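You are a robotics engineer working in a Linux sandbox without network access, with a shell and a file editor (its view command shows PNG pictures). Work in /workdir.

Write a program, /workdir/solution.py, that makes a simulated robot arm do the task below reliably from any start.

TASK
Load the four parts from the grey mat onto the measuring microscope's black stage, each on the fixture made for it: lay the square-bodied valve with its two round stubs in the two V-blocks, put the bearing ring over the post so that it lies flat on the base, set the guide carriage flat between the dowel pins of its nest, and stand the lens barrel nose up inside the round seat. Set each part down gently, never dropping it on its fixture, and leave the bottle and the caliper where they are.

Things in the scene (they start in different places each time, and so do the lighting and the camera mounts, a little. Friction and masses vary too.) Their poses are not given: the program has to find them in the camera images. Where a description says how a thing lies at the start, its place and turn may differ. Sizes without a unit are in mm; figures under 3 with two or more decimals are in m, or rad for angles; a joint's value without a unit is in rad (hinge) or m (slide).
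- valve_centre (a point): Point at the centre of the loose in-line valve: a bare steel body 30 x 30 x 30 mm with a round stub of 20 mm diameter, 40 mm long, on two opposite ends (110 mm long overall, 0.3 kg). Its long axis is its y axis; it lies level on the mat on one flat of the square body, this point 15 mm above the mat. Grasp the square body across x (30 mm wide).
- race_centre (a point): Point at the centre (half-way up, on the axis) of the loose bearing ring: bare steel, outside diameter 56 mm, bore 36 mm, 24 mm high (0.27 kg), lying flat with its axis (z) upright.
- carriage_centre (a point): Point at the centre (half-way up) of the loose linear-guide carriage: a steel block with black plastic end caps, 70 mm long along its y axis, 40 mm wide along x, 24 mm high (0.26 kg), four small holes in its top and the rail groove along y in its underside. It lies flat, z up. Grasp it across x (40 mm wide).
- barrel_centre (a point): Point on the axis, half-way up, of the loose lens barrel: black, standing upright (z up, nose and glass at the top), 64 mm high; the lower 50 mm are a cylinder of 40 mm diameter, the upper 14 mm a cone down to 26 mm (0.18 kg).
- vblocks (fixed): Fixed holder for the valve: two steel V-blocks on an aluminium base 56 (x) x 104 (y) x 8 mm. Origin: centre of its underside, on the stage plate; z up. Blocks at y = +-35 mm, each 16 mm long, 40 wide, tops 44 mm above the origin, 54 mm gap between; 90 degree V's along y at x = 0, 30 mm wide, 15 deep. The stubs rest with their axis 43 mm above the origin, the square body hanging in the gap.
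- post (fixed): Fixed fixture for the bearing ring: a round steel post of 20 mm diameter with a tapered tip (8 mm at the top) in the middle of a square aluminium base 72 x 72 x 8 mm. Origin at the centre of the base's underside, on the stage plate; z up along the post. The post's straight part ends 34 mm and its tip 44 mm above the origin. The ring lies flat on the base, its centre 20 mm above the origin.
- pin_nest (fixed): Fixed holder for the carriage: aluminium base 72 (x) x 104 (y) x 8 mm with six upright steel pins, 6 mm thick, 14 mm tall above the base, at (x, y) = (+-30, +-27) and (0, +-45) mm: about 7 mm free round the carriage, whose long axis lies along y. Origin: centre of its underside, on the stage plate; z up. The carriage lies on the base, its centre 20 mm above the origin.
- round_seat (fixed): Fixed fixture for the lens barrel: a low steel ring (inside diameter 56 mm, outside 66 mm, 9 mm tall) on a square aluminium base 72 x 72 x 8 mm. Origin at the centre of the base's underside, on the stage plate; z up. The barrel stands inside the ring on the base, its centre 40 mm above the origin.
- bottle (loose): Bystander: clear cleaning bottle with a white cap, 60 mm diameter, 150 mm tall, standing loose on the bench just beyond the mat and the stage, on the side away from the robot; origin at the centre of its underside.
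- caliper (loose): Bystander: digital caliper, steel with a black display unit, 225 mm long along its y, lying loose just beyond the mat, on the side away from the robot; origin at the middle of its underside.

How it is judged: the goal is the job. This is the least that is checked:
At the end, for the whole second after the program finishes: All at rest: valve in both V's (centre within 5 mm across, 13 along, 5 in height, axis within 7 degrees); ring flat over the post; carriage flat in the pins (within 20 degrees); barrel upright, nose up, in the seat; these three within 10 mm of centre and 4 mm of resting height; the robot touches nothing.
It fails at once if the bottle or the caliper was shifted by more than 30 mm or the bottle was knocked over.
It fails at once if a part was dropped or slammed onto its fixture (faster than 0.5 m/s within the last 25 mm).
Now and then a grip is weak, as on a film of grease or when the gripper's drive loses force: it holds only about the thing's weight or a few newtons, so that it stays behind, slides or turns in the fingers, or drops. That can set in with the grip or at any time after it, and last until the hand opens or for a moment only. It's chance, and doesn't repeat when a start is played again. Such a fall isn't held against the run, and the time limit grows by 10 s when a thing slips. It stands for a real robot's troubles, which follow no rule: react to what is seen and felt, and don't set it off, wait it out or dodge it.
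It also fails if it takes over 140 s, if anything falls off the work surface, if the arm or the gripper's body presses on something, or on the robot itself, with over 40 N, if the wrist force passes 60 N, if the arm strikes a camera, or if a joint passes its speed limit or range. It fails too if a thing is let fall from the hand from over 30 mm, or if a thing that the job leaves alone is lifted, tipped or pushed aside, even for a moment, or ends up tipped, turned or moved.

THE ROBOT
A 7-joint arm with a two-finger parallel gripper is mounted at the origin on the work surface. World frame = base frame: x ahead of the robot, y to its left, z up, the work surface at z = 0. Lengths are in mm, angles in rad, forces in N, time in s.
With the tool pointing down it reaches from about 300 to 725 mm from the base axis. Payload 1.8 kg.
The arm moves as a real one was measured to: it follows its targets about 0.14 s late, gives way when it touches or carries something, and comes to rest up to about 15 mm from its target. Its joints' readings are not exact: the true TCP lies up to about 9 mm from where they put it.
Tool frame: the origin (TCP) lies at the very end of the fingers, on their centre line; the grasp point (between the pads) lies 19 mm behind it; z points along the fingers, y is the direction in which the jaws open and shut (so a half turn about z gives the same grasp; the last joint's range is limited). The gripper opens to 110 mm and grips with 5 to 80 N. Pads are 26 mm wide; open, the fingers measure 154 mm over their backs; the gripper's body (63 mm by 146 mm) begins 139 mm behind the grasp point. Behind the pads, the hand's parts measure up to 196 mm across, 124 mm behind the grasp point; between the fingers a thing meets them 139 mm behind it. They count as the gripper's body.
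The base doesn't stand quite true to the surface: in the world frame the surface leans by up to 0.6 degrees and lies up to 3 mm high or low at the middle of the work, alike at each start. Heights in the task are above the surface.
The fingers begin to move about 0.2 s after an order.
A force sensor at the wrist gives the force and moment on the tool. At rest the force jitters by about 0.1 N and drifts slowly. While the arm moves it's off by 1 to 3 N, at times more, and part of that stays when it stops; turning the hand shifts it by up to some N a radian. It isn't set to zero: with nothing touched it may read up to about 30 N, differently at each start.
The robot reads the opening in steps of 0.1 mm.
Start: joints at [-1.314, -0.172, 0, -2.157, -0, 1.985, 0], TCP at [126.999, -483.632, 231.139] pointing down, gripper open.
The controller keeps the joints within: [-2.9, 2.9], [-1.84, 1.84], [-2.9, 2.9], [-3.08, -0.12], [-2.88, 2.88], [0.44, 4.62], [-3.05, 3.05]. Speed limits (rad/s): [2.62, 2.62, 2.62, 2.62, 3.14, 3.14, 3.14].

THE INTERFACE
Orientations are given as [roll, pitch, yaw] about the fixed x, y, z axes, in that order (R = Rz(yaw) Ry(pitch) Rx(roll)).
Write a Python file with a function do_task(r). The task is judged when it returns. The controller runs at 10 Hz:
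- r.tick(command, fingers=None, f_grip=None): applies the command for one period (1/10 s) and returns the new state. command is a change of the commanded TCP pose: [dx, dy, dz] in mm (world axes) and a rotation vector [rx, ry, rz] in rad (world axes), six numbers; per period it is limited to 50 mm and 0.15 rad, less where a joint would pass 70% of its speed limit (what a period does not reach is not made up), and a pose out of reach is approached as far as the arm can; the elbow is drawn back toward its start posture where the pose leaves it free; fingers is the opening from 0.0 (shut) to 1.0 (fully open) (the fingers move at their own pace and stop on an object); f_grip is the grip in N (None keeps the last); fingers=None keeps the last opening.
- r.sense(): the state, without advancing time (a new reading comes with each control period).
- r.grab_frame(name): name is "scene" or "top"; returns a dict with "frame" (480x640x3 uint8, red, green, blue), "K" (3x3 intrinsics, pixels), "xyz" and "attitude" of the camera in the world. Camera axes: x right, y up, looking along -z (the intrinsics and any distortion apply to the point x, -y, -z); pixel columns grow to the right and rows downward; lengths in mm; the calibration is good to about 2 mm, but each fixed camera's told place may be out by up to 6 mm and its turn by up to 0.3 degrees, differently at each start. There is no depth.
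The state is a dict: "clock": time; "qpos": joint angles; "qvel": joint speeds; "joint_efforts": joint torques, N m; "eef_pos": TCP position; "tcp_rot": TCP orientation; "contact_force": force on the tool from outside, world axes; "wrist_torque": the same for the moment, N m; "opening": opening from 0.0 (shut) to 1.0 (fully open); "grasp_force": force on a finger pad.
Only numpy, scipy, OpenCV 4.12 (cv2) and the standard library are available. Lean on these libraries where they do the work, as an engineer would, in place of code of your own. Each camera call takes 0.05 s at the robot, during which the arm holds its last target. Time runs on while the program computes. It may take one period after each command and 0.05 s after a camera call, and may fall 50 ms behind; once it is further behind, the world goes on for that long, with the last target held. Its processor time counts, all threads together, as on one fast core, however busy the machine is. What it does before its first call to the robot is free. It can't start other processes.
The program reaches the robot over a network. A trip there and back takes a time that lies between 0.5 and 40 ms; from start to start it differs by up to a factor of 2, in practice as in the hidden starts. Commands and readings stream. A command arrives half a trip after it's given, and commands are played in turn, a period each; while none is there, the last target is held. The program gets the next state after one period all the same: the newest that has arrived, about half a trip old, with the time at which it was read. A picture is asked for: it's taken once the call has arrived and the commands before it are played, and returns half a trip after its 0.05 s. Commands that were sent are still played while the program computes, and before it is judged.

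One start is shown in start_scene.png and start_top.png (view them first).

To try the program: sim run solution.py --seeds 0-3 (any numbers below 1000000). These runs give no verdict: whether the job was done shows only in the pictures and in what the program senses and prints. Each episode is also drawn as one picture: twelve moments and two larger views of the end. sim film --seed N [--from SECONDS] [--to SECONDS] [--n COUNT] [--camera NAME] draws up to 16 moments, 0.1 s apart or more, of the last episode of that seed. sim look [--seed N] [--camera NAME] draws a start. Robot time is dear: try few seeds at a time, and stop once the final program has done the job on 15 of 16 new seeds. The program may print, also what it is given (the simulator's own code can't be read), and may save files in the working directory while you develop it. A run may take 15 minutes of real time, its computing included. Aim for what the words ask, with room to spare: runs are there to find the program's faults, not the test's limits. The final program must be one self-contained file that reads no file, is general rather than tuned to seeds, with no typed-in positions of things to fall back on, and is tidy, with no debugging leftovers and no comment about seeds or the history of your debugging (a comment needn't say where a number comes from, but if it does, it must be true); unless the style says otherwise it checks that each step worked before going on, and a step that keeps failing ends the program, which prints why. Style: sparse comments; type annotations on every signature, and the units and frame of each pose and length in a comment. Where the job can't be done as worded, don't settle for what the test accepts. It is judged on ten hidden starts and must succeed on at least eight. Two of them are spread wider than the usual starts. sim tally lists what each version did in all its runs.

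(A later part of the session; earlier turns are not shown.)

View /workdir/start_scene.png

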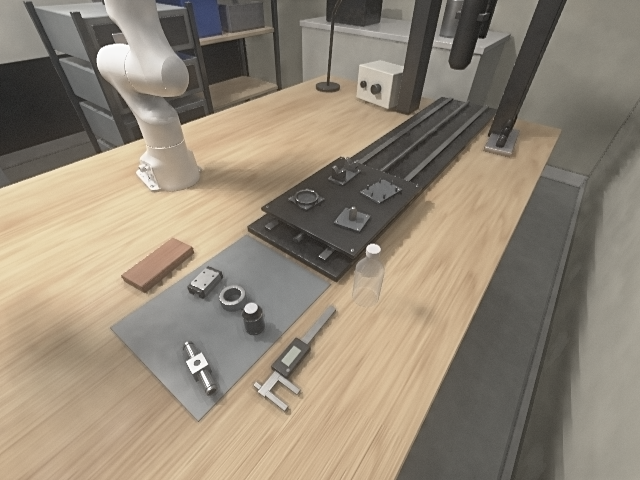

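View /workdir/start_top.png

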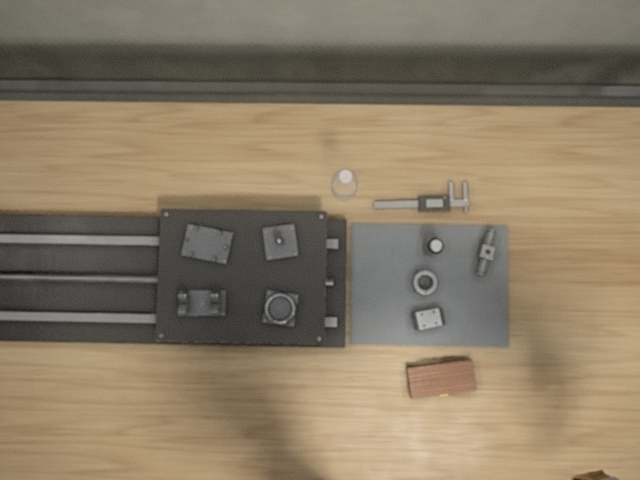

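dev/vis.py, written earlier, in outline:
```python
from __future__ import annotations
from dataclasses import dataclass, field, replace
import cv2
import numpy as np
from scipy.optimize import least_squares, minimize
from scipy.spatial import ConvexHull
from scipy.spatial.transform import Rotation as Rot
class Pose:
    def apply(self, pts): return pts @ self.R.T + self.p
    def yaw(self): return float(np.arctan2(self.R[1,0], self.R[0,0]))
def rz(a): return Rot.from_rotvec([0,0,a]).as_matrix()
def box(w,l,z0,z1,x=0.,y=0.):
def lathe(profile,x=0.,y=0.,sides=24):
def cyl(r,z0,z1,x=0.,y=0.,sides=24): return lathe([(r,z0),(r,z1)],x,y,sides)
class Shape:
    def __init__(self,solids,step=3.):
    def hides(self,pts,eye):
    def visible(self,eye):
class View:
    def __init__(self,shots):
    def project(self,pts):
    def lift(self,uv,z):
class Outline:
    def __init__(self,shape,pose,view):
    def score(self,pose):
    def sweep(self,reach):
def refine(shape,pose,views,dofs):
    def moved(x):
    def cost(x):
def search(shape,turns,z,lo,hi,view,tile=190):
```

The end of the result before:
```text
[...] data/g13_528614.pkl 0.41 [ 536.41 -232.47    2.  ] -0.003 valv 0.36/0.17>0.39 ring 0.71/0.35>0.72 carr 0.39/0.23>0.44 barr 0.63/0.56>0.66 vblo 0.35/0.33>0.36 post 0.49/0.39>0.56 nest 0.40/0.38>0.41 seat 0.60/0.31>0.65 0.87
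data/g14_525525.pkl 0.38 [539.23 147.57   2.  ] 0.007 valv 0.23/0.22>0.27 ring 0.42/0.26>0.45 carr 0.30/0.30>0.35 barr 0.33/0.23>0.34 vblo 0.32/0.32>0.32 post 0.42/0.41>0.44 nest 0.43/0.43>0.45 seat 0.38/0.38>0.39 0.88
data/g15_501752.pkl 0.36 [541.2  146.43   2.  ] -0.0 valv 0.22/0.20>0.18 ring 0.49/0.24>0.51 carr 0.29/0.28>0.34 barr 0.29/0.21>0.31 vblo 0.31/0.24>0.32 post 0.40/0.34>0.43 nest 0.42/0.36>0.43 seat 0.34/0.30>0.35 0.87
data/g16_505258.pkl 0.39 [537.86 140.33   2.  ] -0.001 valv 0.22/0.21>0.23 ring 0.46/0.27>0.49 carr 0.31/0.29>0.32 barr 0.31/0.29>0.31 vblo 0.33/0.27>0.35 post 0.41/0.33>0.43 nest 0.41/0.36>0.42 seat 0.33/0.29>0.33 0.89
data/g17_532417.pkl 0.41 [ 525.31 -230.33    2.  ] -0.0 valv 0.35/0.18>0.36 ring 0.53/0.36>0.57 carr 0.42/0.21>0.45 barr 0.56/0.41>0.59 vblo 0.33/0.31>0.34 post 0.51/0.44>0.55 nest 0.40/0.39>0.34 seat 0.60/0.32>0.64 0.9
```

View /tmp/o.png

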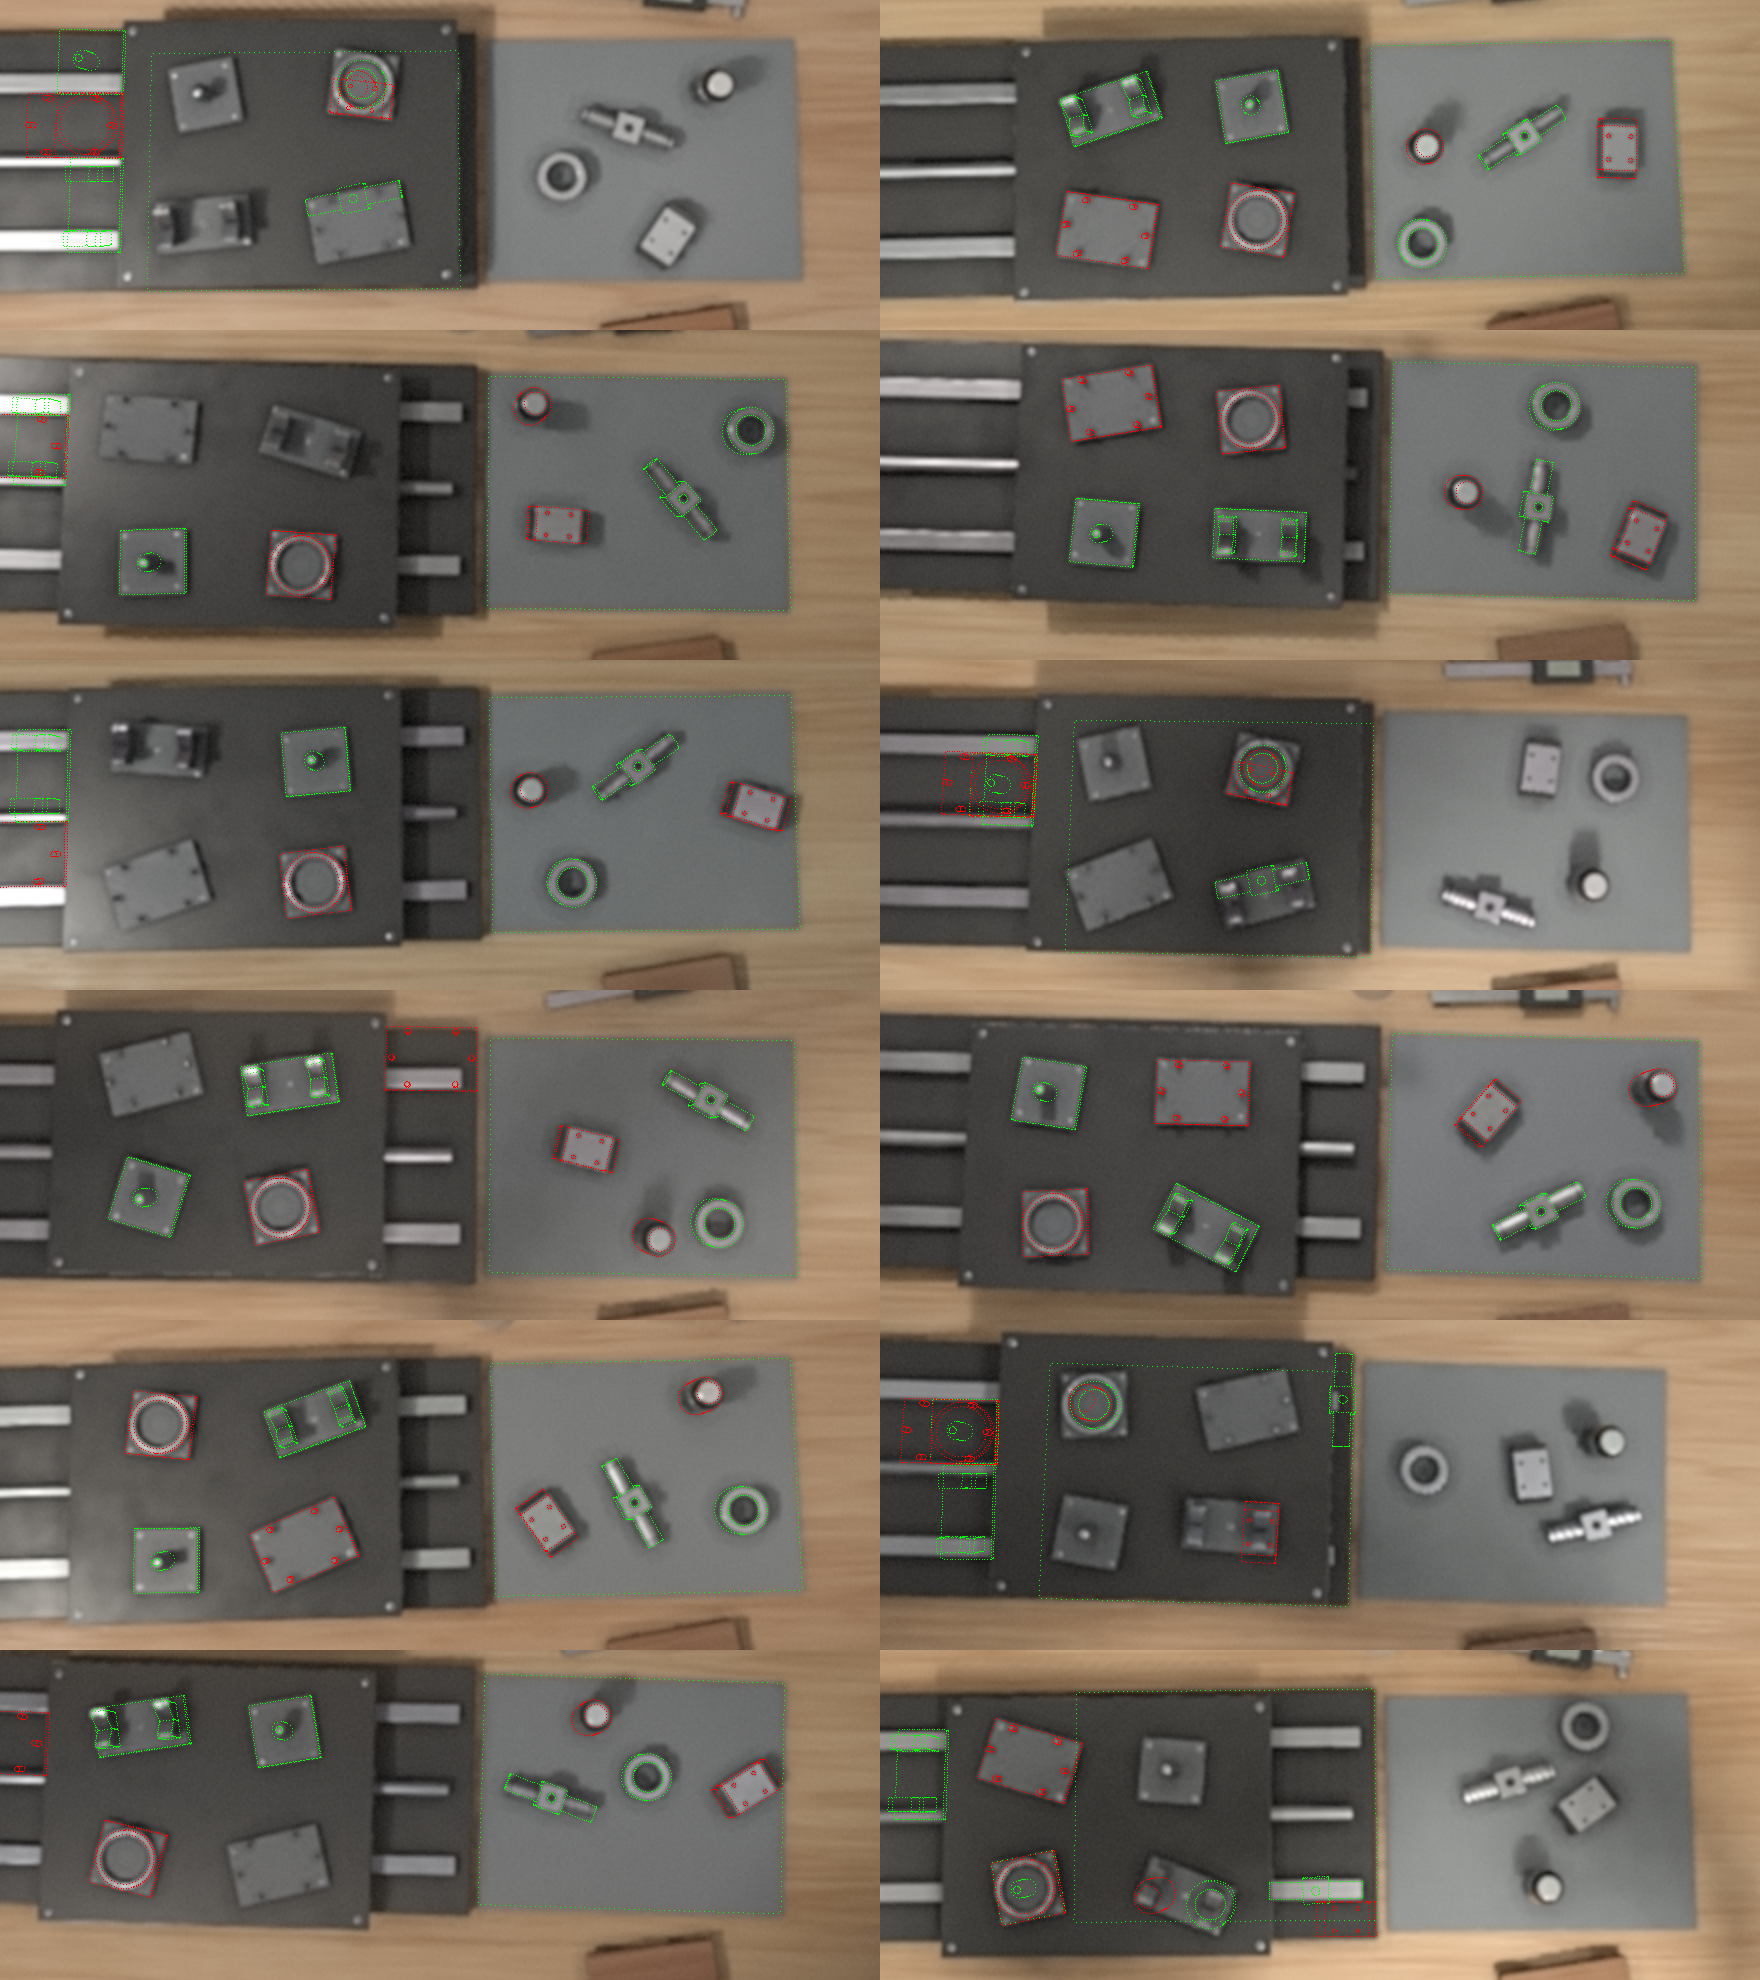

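```bash
cd /workdir; cat >> dev/vis.py <<'E'
SH['stage']=Shape([cyl(5,0,1,x,y,12) for x in (-137,137) for y in (-177,177)])
def find_mat(top):
    im=top.image; grey=np.where(im[...,0]<1.18*im[...,2],im.mean(2),0).astype('f4')
    c=top.lift(top.K[:2,2],0); size=np.ptp(top.project(c+SH['mat'].corners),axis=0).astype(int)
    at=cv2.minMaxLoc(cv2.blur(grey*(grey>0),tuple(size),borderType=cv2.BORDER_CONSTANT))[3]
    c=top.lift(at,2)
    s,mat=search(SH['mat'],[rz(0)],2,c[:2]-30,c[:2]+30,top)[0]
    return refine(SH['mat'],mat,[top],[0,1,5])
def survey(top,verbose=True):
    s,mat=find_mat(top); out={'mat':mat}
    c=search(SH['stage'],[rz(mat.yaw+a) for a in (-.01,0,.01)],65,mat.p[:2]+[-50,300],mat.p[:2]+[50,700],top,100)
    other=[s for s,p in c if np.linalg.norm(p.p-c[0][1].p)>30]
    s2,st=refine(SH['stage'],c[0][1],[top],[0,1,5]); out['stage']=st
    if verbose: print(f'mat {s:.2f} st {c[0][0]:.2f}/{other[0]:.2f}',st.p[:2].round(),end=' ')
    for n,z,sym in (('ring',14,1),('valve',17,180),('carriage',14,180),('barrel',34,1),('seat',65,90),('post',65,90),('nest',65,180),('vblocks',65,180)):
        lo,hi=(mat.p[:2]-[135,178],mat.p[:2]+[135,178]) if z<60 else (st.p[:2]-[115,140],st.p[:2]+[115,140])
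        c=search(SH[n],[rz(np.radians(a)) for a in range(0,sym,6)],z,lo,hi,top,100 if sym==1 else 190)
        c=[(s,p) for s,p in c if all(np.linalg.norm((p.p-q.p)[:2])>45 for k,q in out.items() if k not in('mat','stage'))]
        other=[s for s,p in c if np.linalg.norm(p.p-c[0][1].p)>8 or abs(np.sin((p.yaw-c[0][1].yaw)*180/sym))>.4]+[0]
        s,p=refine(SH[n],c[0][1],[top],[0,1,5] if sym>1 else [0,1]); out[n]=p
        if verbose: print(f'{n[:4]} {c[0][0]:.2f}/{other[0]:.2f}>{s:.2f}',end=' ')
    return out
E
cat > dev/t1.py <<'E'
import sys; sys.path.insert(0,'dev')
from vis import *
import pickle,glob,time
np.set_printoptions(suppress=True,precision=2,linewidth=200)
def draw(im,v,sh,pose,k,col=(0,255,0)):
    for u in Outline(sh,pose,v).uv: im[int((u[1]+.5)*k)%im.shape[0],int((u[0]+.5)*k)%im.shape[1]]=col
ims=[];allr=[]
for f in sorted(glob.glob('data/g*')):
    d=pickle.load(open(f,'rb')); t=time.process_time()
    top=View(d['top'][:2]); sc=View(d['scene'][:2])
    out=survey(top); print(round(time.process_time()-t,2))
    # scene
    obs=[];res=[]
    for n,p in out.items():
        if n=='stage': continue
        o=Outline(SH[n],p,sc); s,sh=o.sweep(11)
        q=Pose(sc.lift(sc.project(p.p)+sh,p.p[2]),p.R)
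        s,q=refine(SH[n],q,[sc],[0,1,5] if n=='mat' else [0,1])
        if n=='mat': obs+=[(n,top.project(p.apply(c)),sc.project(q.apply(c)),p.apply(c)[2]) for c in SH[n].corners[1::2]]
        else: obs.append((n,top.project(p.p),sc.project(q.p),p.p[2]))
        print(f'   {n[:4]} {s:.2f}',end='')
    def res(x):
        for v,e in ((top,x[:6]),(sc,x[6:12])): v.pose=Pose(v.told.p+e[:3]*3.5,Rot.from_rotvec(e[3:]*.003).as_matrix()@v.told.R)
        return np.r_[np.concatenate([sc.project(top.lift(a,z+(x[12]*10 if z>60 else 0)))-b for n,a,b,z in obs])/.4,x]
    r=least_squares(res,np.zeros(13),loss='soft_l1'); e=res(r.x)[:-13].reshape(-1,2)*.4
    print('\n   dz',round(r.x[12]*10,1),'res',np.hypot(*e.T),r.x[:12].round(1)); allr.append(e)
    im=cv2.resize(sc.image.astype('u1')[...,::-1].copy(),None,fx=2,fy=2)
    for n,a,b,z in obs[4:]: draw(im,sc,SH[n],Pose(top.lift(a,z+(r.x[12]*10 if z>60 else 0)),out[n].R),2)
    ims.append(im[260:860,240:900])
print(np.median(allr,0).T, np.std(allr,0).T)
cv2.imwrite('/tmp/o.png',np.vstack([np.hstack(ims[i:i+3]) for i in range(0,9,3)]))
E
OMP_NUM_THREADS=1 python3 dev/t1.py
```

View /tmp/o.png

```text
mat 0.38 st 0.54/0.20 [544. 175.] ring 0.71/0.36>0.73 valv 0.39/0.26>0.41 carr 0.44/0.24>0.46 barr 0.61/0.31>0.66 seat 0.64/0.49>0.69 post 0.61/0.41>0.65 nest 0.45/0.26>0.50 vblo 0.26/0.13>0.29 1.1
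   mat 0.42   ring 0.71   valv 0.30   carr 0.49   barr 0.69   seat 0.57   post 0.55   nest 0.41   vblo 0.34
   dz -2.3 res [1.43 1.49 2.37 0.95 0.55 0.73 0.69 1.59 0.33 0.31 0.34 0.46] [-0.3 -0.4  0.3  0.1  1.9  0.2  0.3  0.4 -0.4 -2.   0.1 -0.5]
mat 0.45 st 0.61/0.15 [522. 181.] ring 0.63/0.39>0.67 valv 0.38/0.21>0.41 carr 0.39/0.23>0.46 barr 0.67/0.21>0.68 seat 0.64/0.50>0.69 post 0.60/0.45>0.65 nest 0.44/0.33>0.50 vblo 0.41/0.14>0.43 1.1
   mat 0.54   ring 0.76   valv 0.56   carr 0.66   barr 0.79   seat 0.55   post 0.60   nest 0.48   vblo 0.33
   dz -2.2 res [0.55 0.5  0.62 0.82 0.84 0.59 0.75 1.66 0.1  0.49 0.18 0.17] [ 0.3 -0.5  0.2 -1.7 -1.4  0.5 -0.3  0.5 -0.2 -0.1  0.4 -0.6]
mat 0.20 st 0.04/0.03 [572. 894.] ring 0.20/0.19>0.20 valv 0.34/0.31>0.38 carr 0.24/0.24>0.28 barr 0.22/0.22>0.23 seat 0.03/0.03>0.03 post 0.06/0.05>0.11 nest 0.07/0.05>0.07 vblo 0.00/0.00>0.00 1.16
   mat 0.28   ring 0.09   valv 0.24   carr 0.17   barr 0.18   seat 0.14   post 0.12   nest 0.08   vblo 0.10
   dz -25.5 res [ 0.48  1.59  3.69  3.55  5.74  4.14  6.6  12.07 10.58  1.21  9.51  0.47] [-1.4  4.5 -0.2  0.6  2.1  0.4  1.4 -4.5 -5.7  0.5 -0.6 -0.3]
mat 0.47 st 0.68/0.16 [527. 190.] ring 0.61/0.39>0.63 valv 0.35/0.19>0.41 carr 0.40/0.21>0.46 barr 0.62/0.18>0.62 seat 0.64/0.47>0.69 post 0.60/0.46>0.66 nest 0.47/0.32>0.52 vblo 0.41/0.12>0.46 1.1
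   mat 0.48   ring 0.65   valv 0.36   carr 0.55   barr 0.65   seat 0.51   post 0.54   nest 0.48   vblo 0.39
   dz -3.0 res [0.39 0.27 1.03 0.57 0.68 0.56 0.97 1.01 0.61 0.26 0.23 0.17] [-0.2  0.7 -0.3 -0.1 -0.3  1.   0.2 -0.7 -0.2  0.3 -0.  -0.7]
mat 0.20 st 0.04/0.04 [498. 886.] ring 0.21/0.19>0.22 valv 0.35/0.35>0.37 carr 0.28/0.26>0.30 barr 0.23/0.21>0.23 seat 0.03/0.03>0.24 post 0.06/0.05>0.12 nest 0.11/0.08>0.35 vblo 0.07/0.07>0.24 1.17
   mat 0.23   ring 0.18   valv 0.24   carr 0.19   barr 0.11   seat 0.15   post 0.02   nest 0.19   vblo 0.16
   dz -65.0 res [ 1.58  0.78  1.51  0.56 13.33  2.11 17.56  7.56  8.21 10.56  0.49 16.  ] [-1.1  8.1 -0.4  0.9  1.2  2.1  1.1 -8.1 -0.6 -0.5 -0.1 -1.8]
mat 0.43 st 0.53/0.18 [526. 165.] ring 0.62/0.34>0.65 valv 0.35/0.28>0.37 carr 0.42/0.20>0.44 barr 0.51/0.15>0.51 seat 0.59/0.42>0.62 post 0.63/0.45>0.65 nest 0.47/0.25>0.51 vblo 0.34/0.15>0.38 1.12
   mat 0.46   ring 0.77   valv 0.35   carr 0.64   barr 0.73   seat 0.44   post 0.54   nest 0.37   vblo 0.28
   dz 4.6 res [3.54 2.97 3.61 3.29 4.57 2.69 4.33 3.32 0.4  0.35 0.11 0.02] [ 0.6  0.2  0.4 -1.9 -0.6  0.6 -0.6 -0.2 -1.7  0.7 -0.3 -0.3]
mat 0.36 st 0.63/0.19 [540. 253.] ring 0.64/0.37>0.65 valv 0.34/0.22>0.35 carr 0.39/0.34>0.47 barr 0.58/0.11>0.60 seat 0.65/0.50>0.69 post 0.59/0.43>0.64 nest 0.45/0.30>0.53 vblo 0.40/0.17>0.48 1.14
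   mat 0.46   ring 0.75   valv 0.34   carr 0.61   barr 0.81   seat 0.49   post 0.45   nest 0.42   vblo 0.34
   dz 4.3 res [4.57 3.63 4.39 3.67 4.19 5.4  3.39 3.92 0.67 0.52 0.04 0.04] [ 0.5  0.2  0.2 -1.3 -0.7 -0.2 -0.5 -0.2 -1.   0.6 -0.2  0.5]
mat 0.39 st 0.64/0.17 [512. 238.] ring 0.64/0.31>0.66 valv 0.34/0.20>0.41 carr 0.34/0.20>0.43 barr 0.51/0.12>0.53 seat 0.65/0.47>0.67 post 0.63/0.49>0.66 nest 0.51/0.31>0.53 vblo 0.41/0.14>0.47 1.15
   mat 0.43   ring 0.55   valv 0.40   carr 0.59   barr 0.58   seat 0.37   post 0.46   nest 0.44   vblo 0.34
   dz 1.7 res [5.38 3.74 6.51 4.21 2.75 2.24 2.04 2.39 0.59 0.22 0.15 0.21] [ 0.3  0.4  0.1 -0.6 -0.2 -0.4 -0.3 -0.4 -1.6  1.6 -0.3  0.7]
mat 0.43 st 0.56/0.18 [533. 251.] ring 0.65/0.34>0.68 valv 0.38/0.27>0.40 carr 0.48/0.23>0.53 barr 0.64/0.27>0.65 seat 0.64/0.51>0.68 post 0.54/0.43>0.60 nest 0.44/0.32>0.45 vblo 0.43/0.16>0.45 1.16
   mat 0.45   ring 0.58   valv 0.41   carr 0.55   barr 0.66   seat 0.53   post 0.58   nest 0.41   vblo 0.39
   dz -1.0 res [0.94 0.54 1.24 0.35 0.77 1.08 0.74 1.06 0.04 0.14 0.4  0.26] [-1.  -0.  -0.2  0.1  0.3  0.7  1.   0.  -0.4 -0.5 -0.  -1.4]
mat 0.41 st 0.69/0.17 [538. 173.] ring 0.71/0.31>0.74 valv 0.39/0.22>0.45 carr 0.43/0.21>0.46 barr 0.54/0.18>0.57 seat 0.63/0.52>0.70 post 0.59/0.46>0.65 nest 0.52/0.30>0.60 vblo 0.38/0.15>0.44 1.15
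   mat 0.51   ring 0.54   valv 0.44   carr 0.56   barr 0.65   seat 0.39   post 0.49   nest 0.41   vblo 0.36
   dz 2.4 res [5.87 2.85 8.03 3.18 1.76 2.75 2.59 2.01 0.74 0.28 0.41 0.23] [ 0.6  0.7 -0.1 -0.5 -0.6  0.2 -0.6 -0.7 -0.4  3.6 -0.   0.2]
mat 0.43 st 0.56/0.20 [515. 267.] ring 0.65/0.36>0.68 valv 0.37/0.21>0.41 carr 0.38/0.21>0.40 barr 0.57/0.14>0.60 seat 0.59/0.47>0.63 post 0.58/0.38>0.62 nest 0.37/0.25>0.50 vblo 0.32/0.14>0.37 1.09
   mat 0.43   ring 0.73   valv 0.33   carr 0.58   barr 0.68   seat 0.48   post 0.56   nest 0.40   vblo 0.29
   dz -1.9 res [1.12 1.57 0.36 1.59 1.2  0.67 0.62 0.21 0.53 0.28 0.46 0.29] [ 0.3  0.6  0.2  0.   0.3  0.6 -0.3 -0.6 -0.9 -0.   0.4 -0.2]
mat 0.44 st 0.69/0.19 [508. 272.] ring 0.66/0.33>0.68 valv 0.41/0.25>0.43 carr 0.45/0.28>0.49 barr 0.53/0.15>0.55 seat 0.64/0.45>0.68 post 0.62/0.44>0.67 nest 0.49/0.30>0.52 vblo 0.37/0.14>0.42 1.1
   mat 0.44   ring 0.73   valv 0.47   carr 0.64   barr 0.66   seat 0.40   post 0.54   nest 0.40   vblo 0.37
   dz 1.6 res [4.06 3.39 5.02 4.15 4.57 3.75 4.97 3.53 0.34 0.02 0.34 0.82] [ 0.8  0.4  0.3 -2.4 -0.8  1.4 -0.8 -0.4 -2.1  2.8  0.2 -0.5]
mat 0.37 st 0.61/0.18 [528. 290.] ring 0.70/0.46>0.73 valv 0.43/0.25>0.47 carr 0.45/0.29>0.46 barr 0.66/0.09>0.63 seat 0.66/0.53>0.71 post 0.63/0.42>0.68 nest 0.46/0.27>0.54 vblo 0.37/0.19>0.44 1.12
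   mat 0.36   ring 0.56   valv 0.40   carr 0.58   barr 0.68   seat 0.48   post 0.47   nest 0.36   vblo 0.29
   dz -0.8 res [0.24 0.54 1.13 0.98 1.2  0.31 1.03 1.38 0.59 0.42 0.66 0.77] [-0.1 -0.2 -0.1 -0.6 -0.8  0.2  0.1  0.2  0.   0.4  0.7 -0.4]
mat 0.20 st 0.04/0.04 [465. 927.] ring 0.23/0.20>0.23 valv 0.37/0.36>0.37 carr 0.28/0.24>0.28 barr 0.21/0.19>0.21 seat 0.03/0.02>0.03 post 0.03/0.03>0.08 nest 0.03/0.03>0.09 vblo 0.01/0.01>0.06 1.15
   mat 0.33   ring 0.30   valv 0.28   carr 0.21   barr 0.10   seat 0.12   post 0.10   nest 0.15   vblo 0.03
   dz 37.5 res [ 0.25  0.44  0.47  0.15 20.84 15.87 17.69  9.09  2.09  6.29  5.68  4.96] [ 2.6 -0.1  0.3  0.1 -1.7 -0.7 -2.6  0.1  0.1  0.1  1.6  2. ]
mat 0.39 st 0.63/0.16 [518. 172.] ring 0.71/0.31>0.73 valv 0.37/0.20>0.40 carr 0.41/0.24>0.49 barr 0.53/0.12>0.57 seat 0.63/0.47>0.69 post 0.57/0.47>0.63 nest 0.51/0.34>0.56 vblo 0.41/0.15>0.47 1.14
   mat 0.32   ring 0.48   valv 0.29   carr 0.43   barr 0.55   seat 0.38   post 0.54   nest 0.42   vblo 0.32
   dz -0.5 res [0.66 0.89 0.64 0.97 0.63 0.88 0.56 0.43 1.04 0.66 0.21 0.65] [-0.3 -0.1 -0.1  0.2 -0.4  0.2  0.3  0.1 -0.1 -0.4  0.4 -0.4]
mat 0.33 st 0.65/0.15 [519. 180.] ring 0.69/0.36>0.73 valv 0.35/0.28>0.39 carr 0.44/0.24>0.49 barr 0.57/0.16>0.57 seat 0.63/0.50>0.68 post 0.56/0.39>0.63 nest 0.43/0.27>0.50 vblo 0.39/0.14>0.42 1.13
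   mat 0.35   ring 0.62   valv 0.38   carr 0.57   barr 0.65   seat 0.47   post 0.60   nest 0.46   vblo 0.33
   dz 0.1 res [1.51 1.82 0.84 1.83 0.14 0.89 0.91 2.03 0.42 0.03 0.5  0.84] [-0.2 -0.4 -0.1  0.2 -0.5 -0.2  0.2  0.4  0.5 -0.5  0.  -0.1]
mat 0.39 st 0.63/0.18 [512. 146.] ring 0.69/0.46>0.72 valv 0.38/0.38>0.41 carr 0.45/0.29>0.50 barr 0.60/0.17>0.62 seat 0.64/0.50>0.69 post 0.64/0.43>0.67 nest 0.46/0.34>0.58 vblo 0.41/0.17>0.45 1.13
   mat 0.46   ring 0.60   valv 0.40   carr 0.59   barr 0.62   seat 0.50   post 0.57   nest 0.41   vblo 0.32
   dz 2.2 res [4.13 3.91 1.55 3.55 3.1  0.74 4.41 4.35 1.16 0.21 0.15 0.7 ] [ 1.3  0.5  0.4 -1.3 -1.1  0.5 -1.3 -0.5 -2.   1.3  0.4  0. ]
mat 0.18 st 0.04/0.04 [477. 881.] ring 0.16/0.16>0.17 valv 0.35/0.33>0.36 carr 0.25/0.25>0.26 barr 0.21/0.20>0.21 seat 0.19/0.19>0.23 post 0.21/0.20>0.21 nest 0.08/0.06>0.21 vblo 0.08/0.07>0.08 1.13
   mat 0.27   ring 0.16   valv 0.24   carr 0.21   barr 0.16   seat 0.17   post 0.19   nest 0.12   vblo 0.13
   dz 44.1 res [ 1.47  1.57  6.04  4.28  1.63 11.9  11.93  5.14  8.3  11.49  7.29 15.91] [ 0.6 -0.8 -0.1 -0.6 -6.   1.2 -0.6  0.8  1.6 -0.4  8.9 -1.3]
[[ 0.16  0.69  0.23  0.39 -0.6  -0.23 -0.42 -0.69  0.09  0.08 -0.09 -0.01]
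 [-0.78 -0.51 -0.69 -0.63  0.52  0.87  0.78  1.02 -0.4   0.1   0.01  0.19]] [[1.65 1.61 2.34 1.97 5.51 2.25 5.41 3.26 2.66 2.45 2.55 4.03]
 [1.68 0.97 2.12 1.11 3.05 3.94 4.36 3.11 2.5  3.05 1.78 3.2 ]]
```

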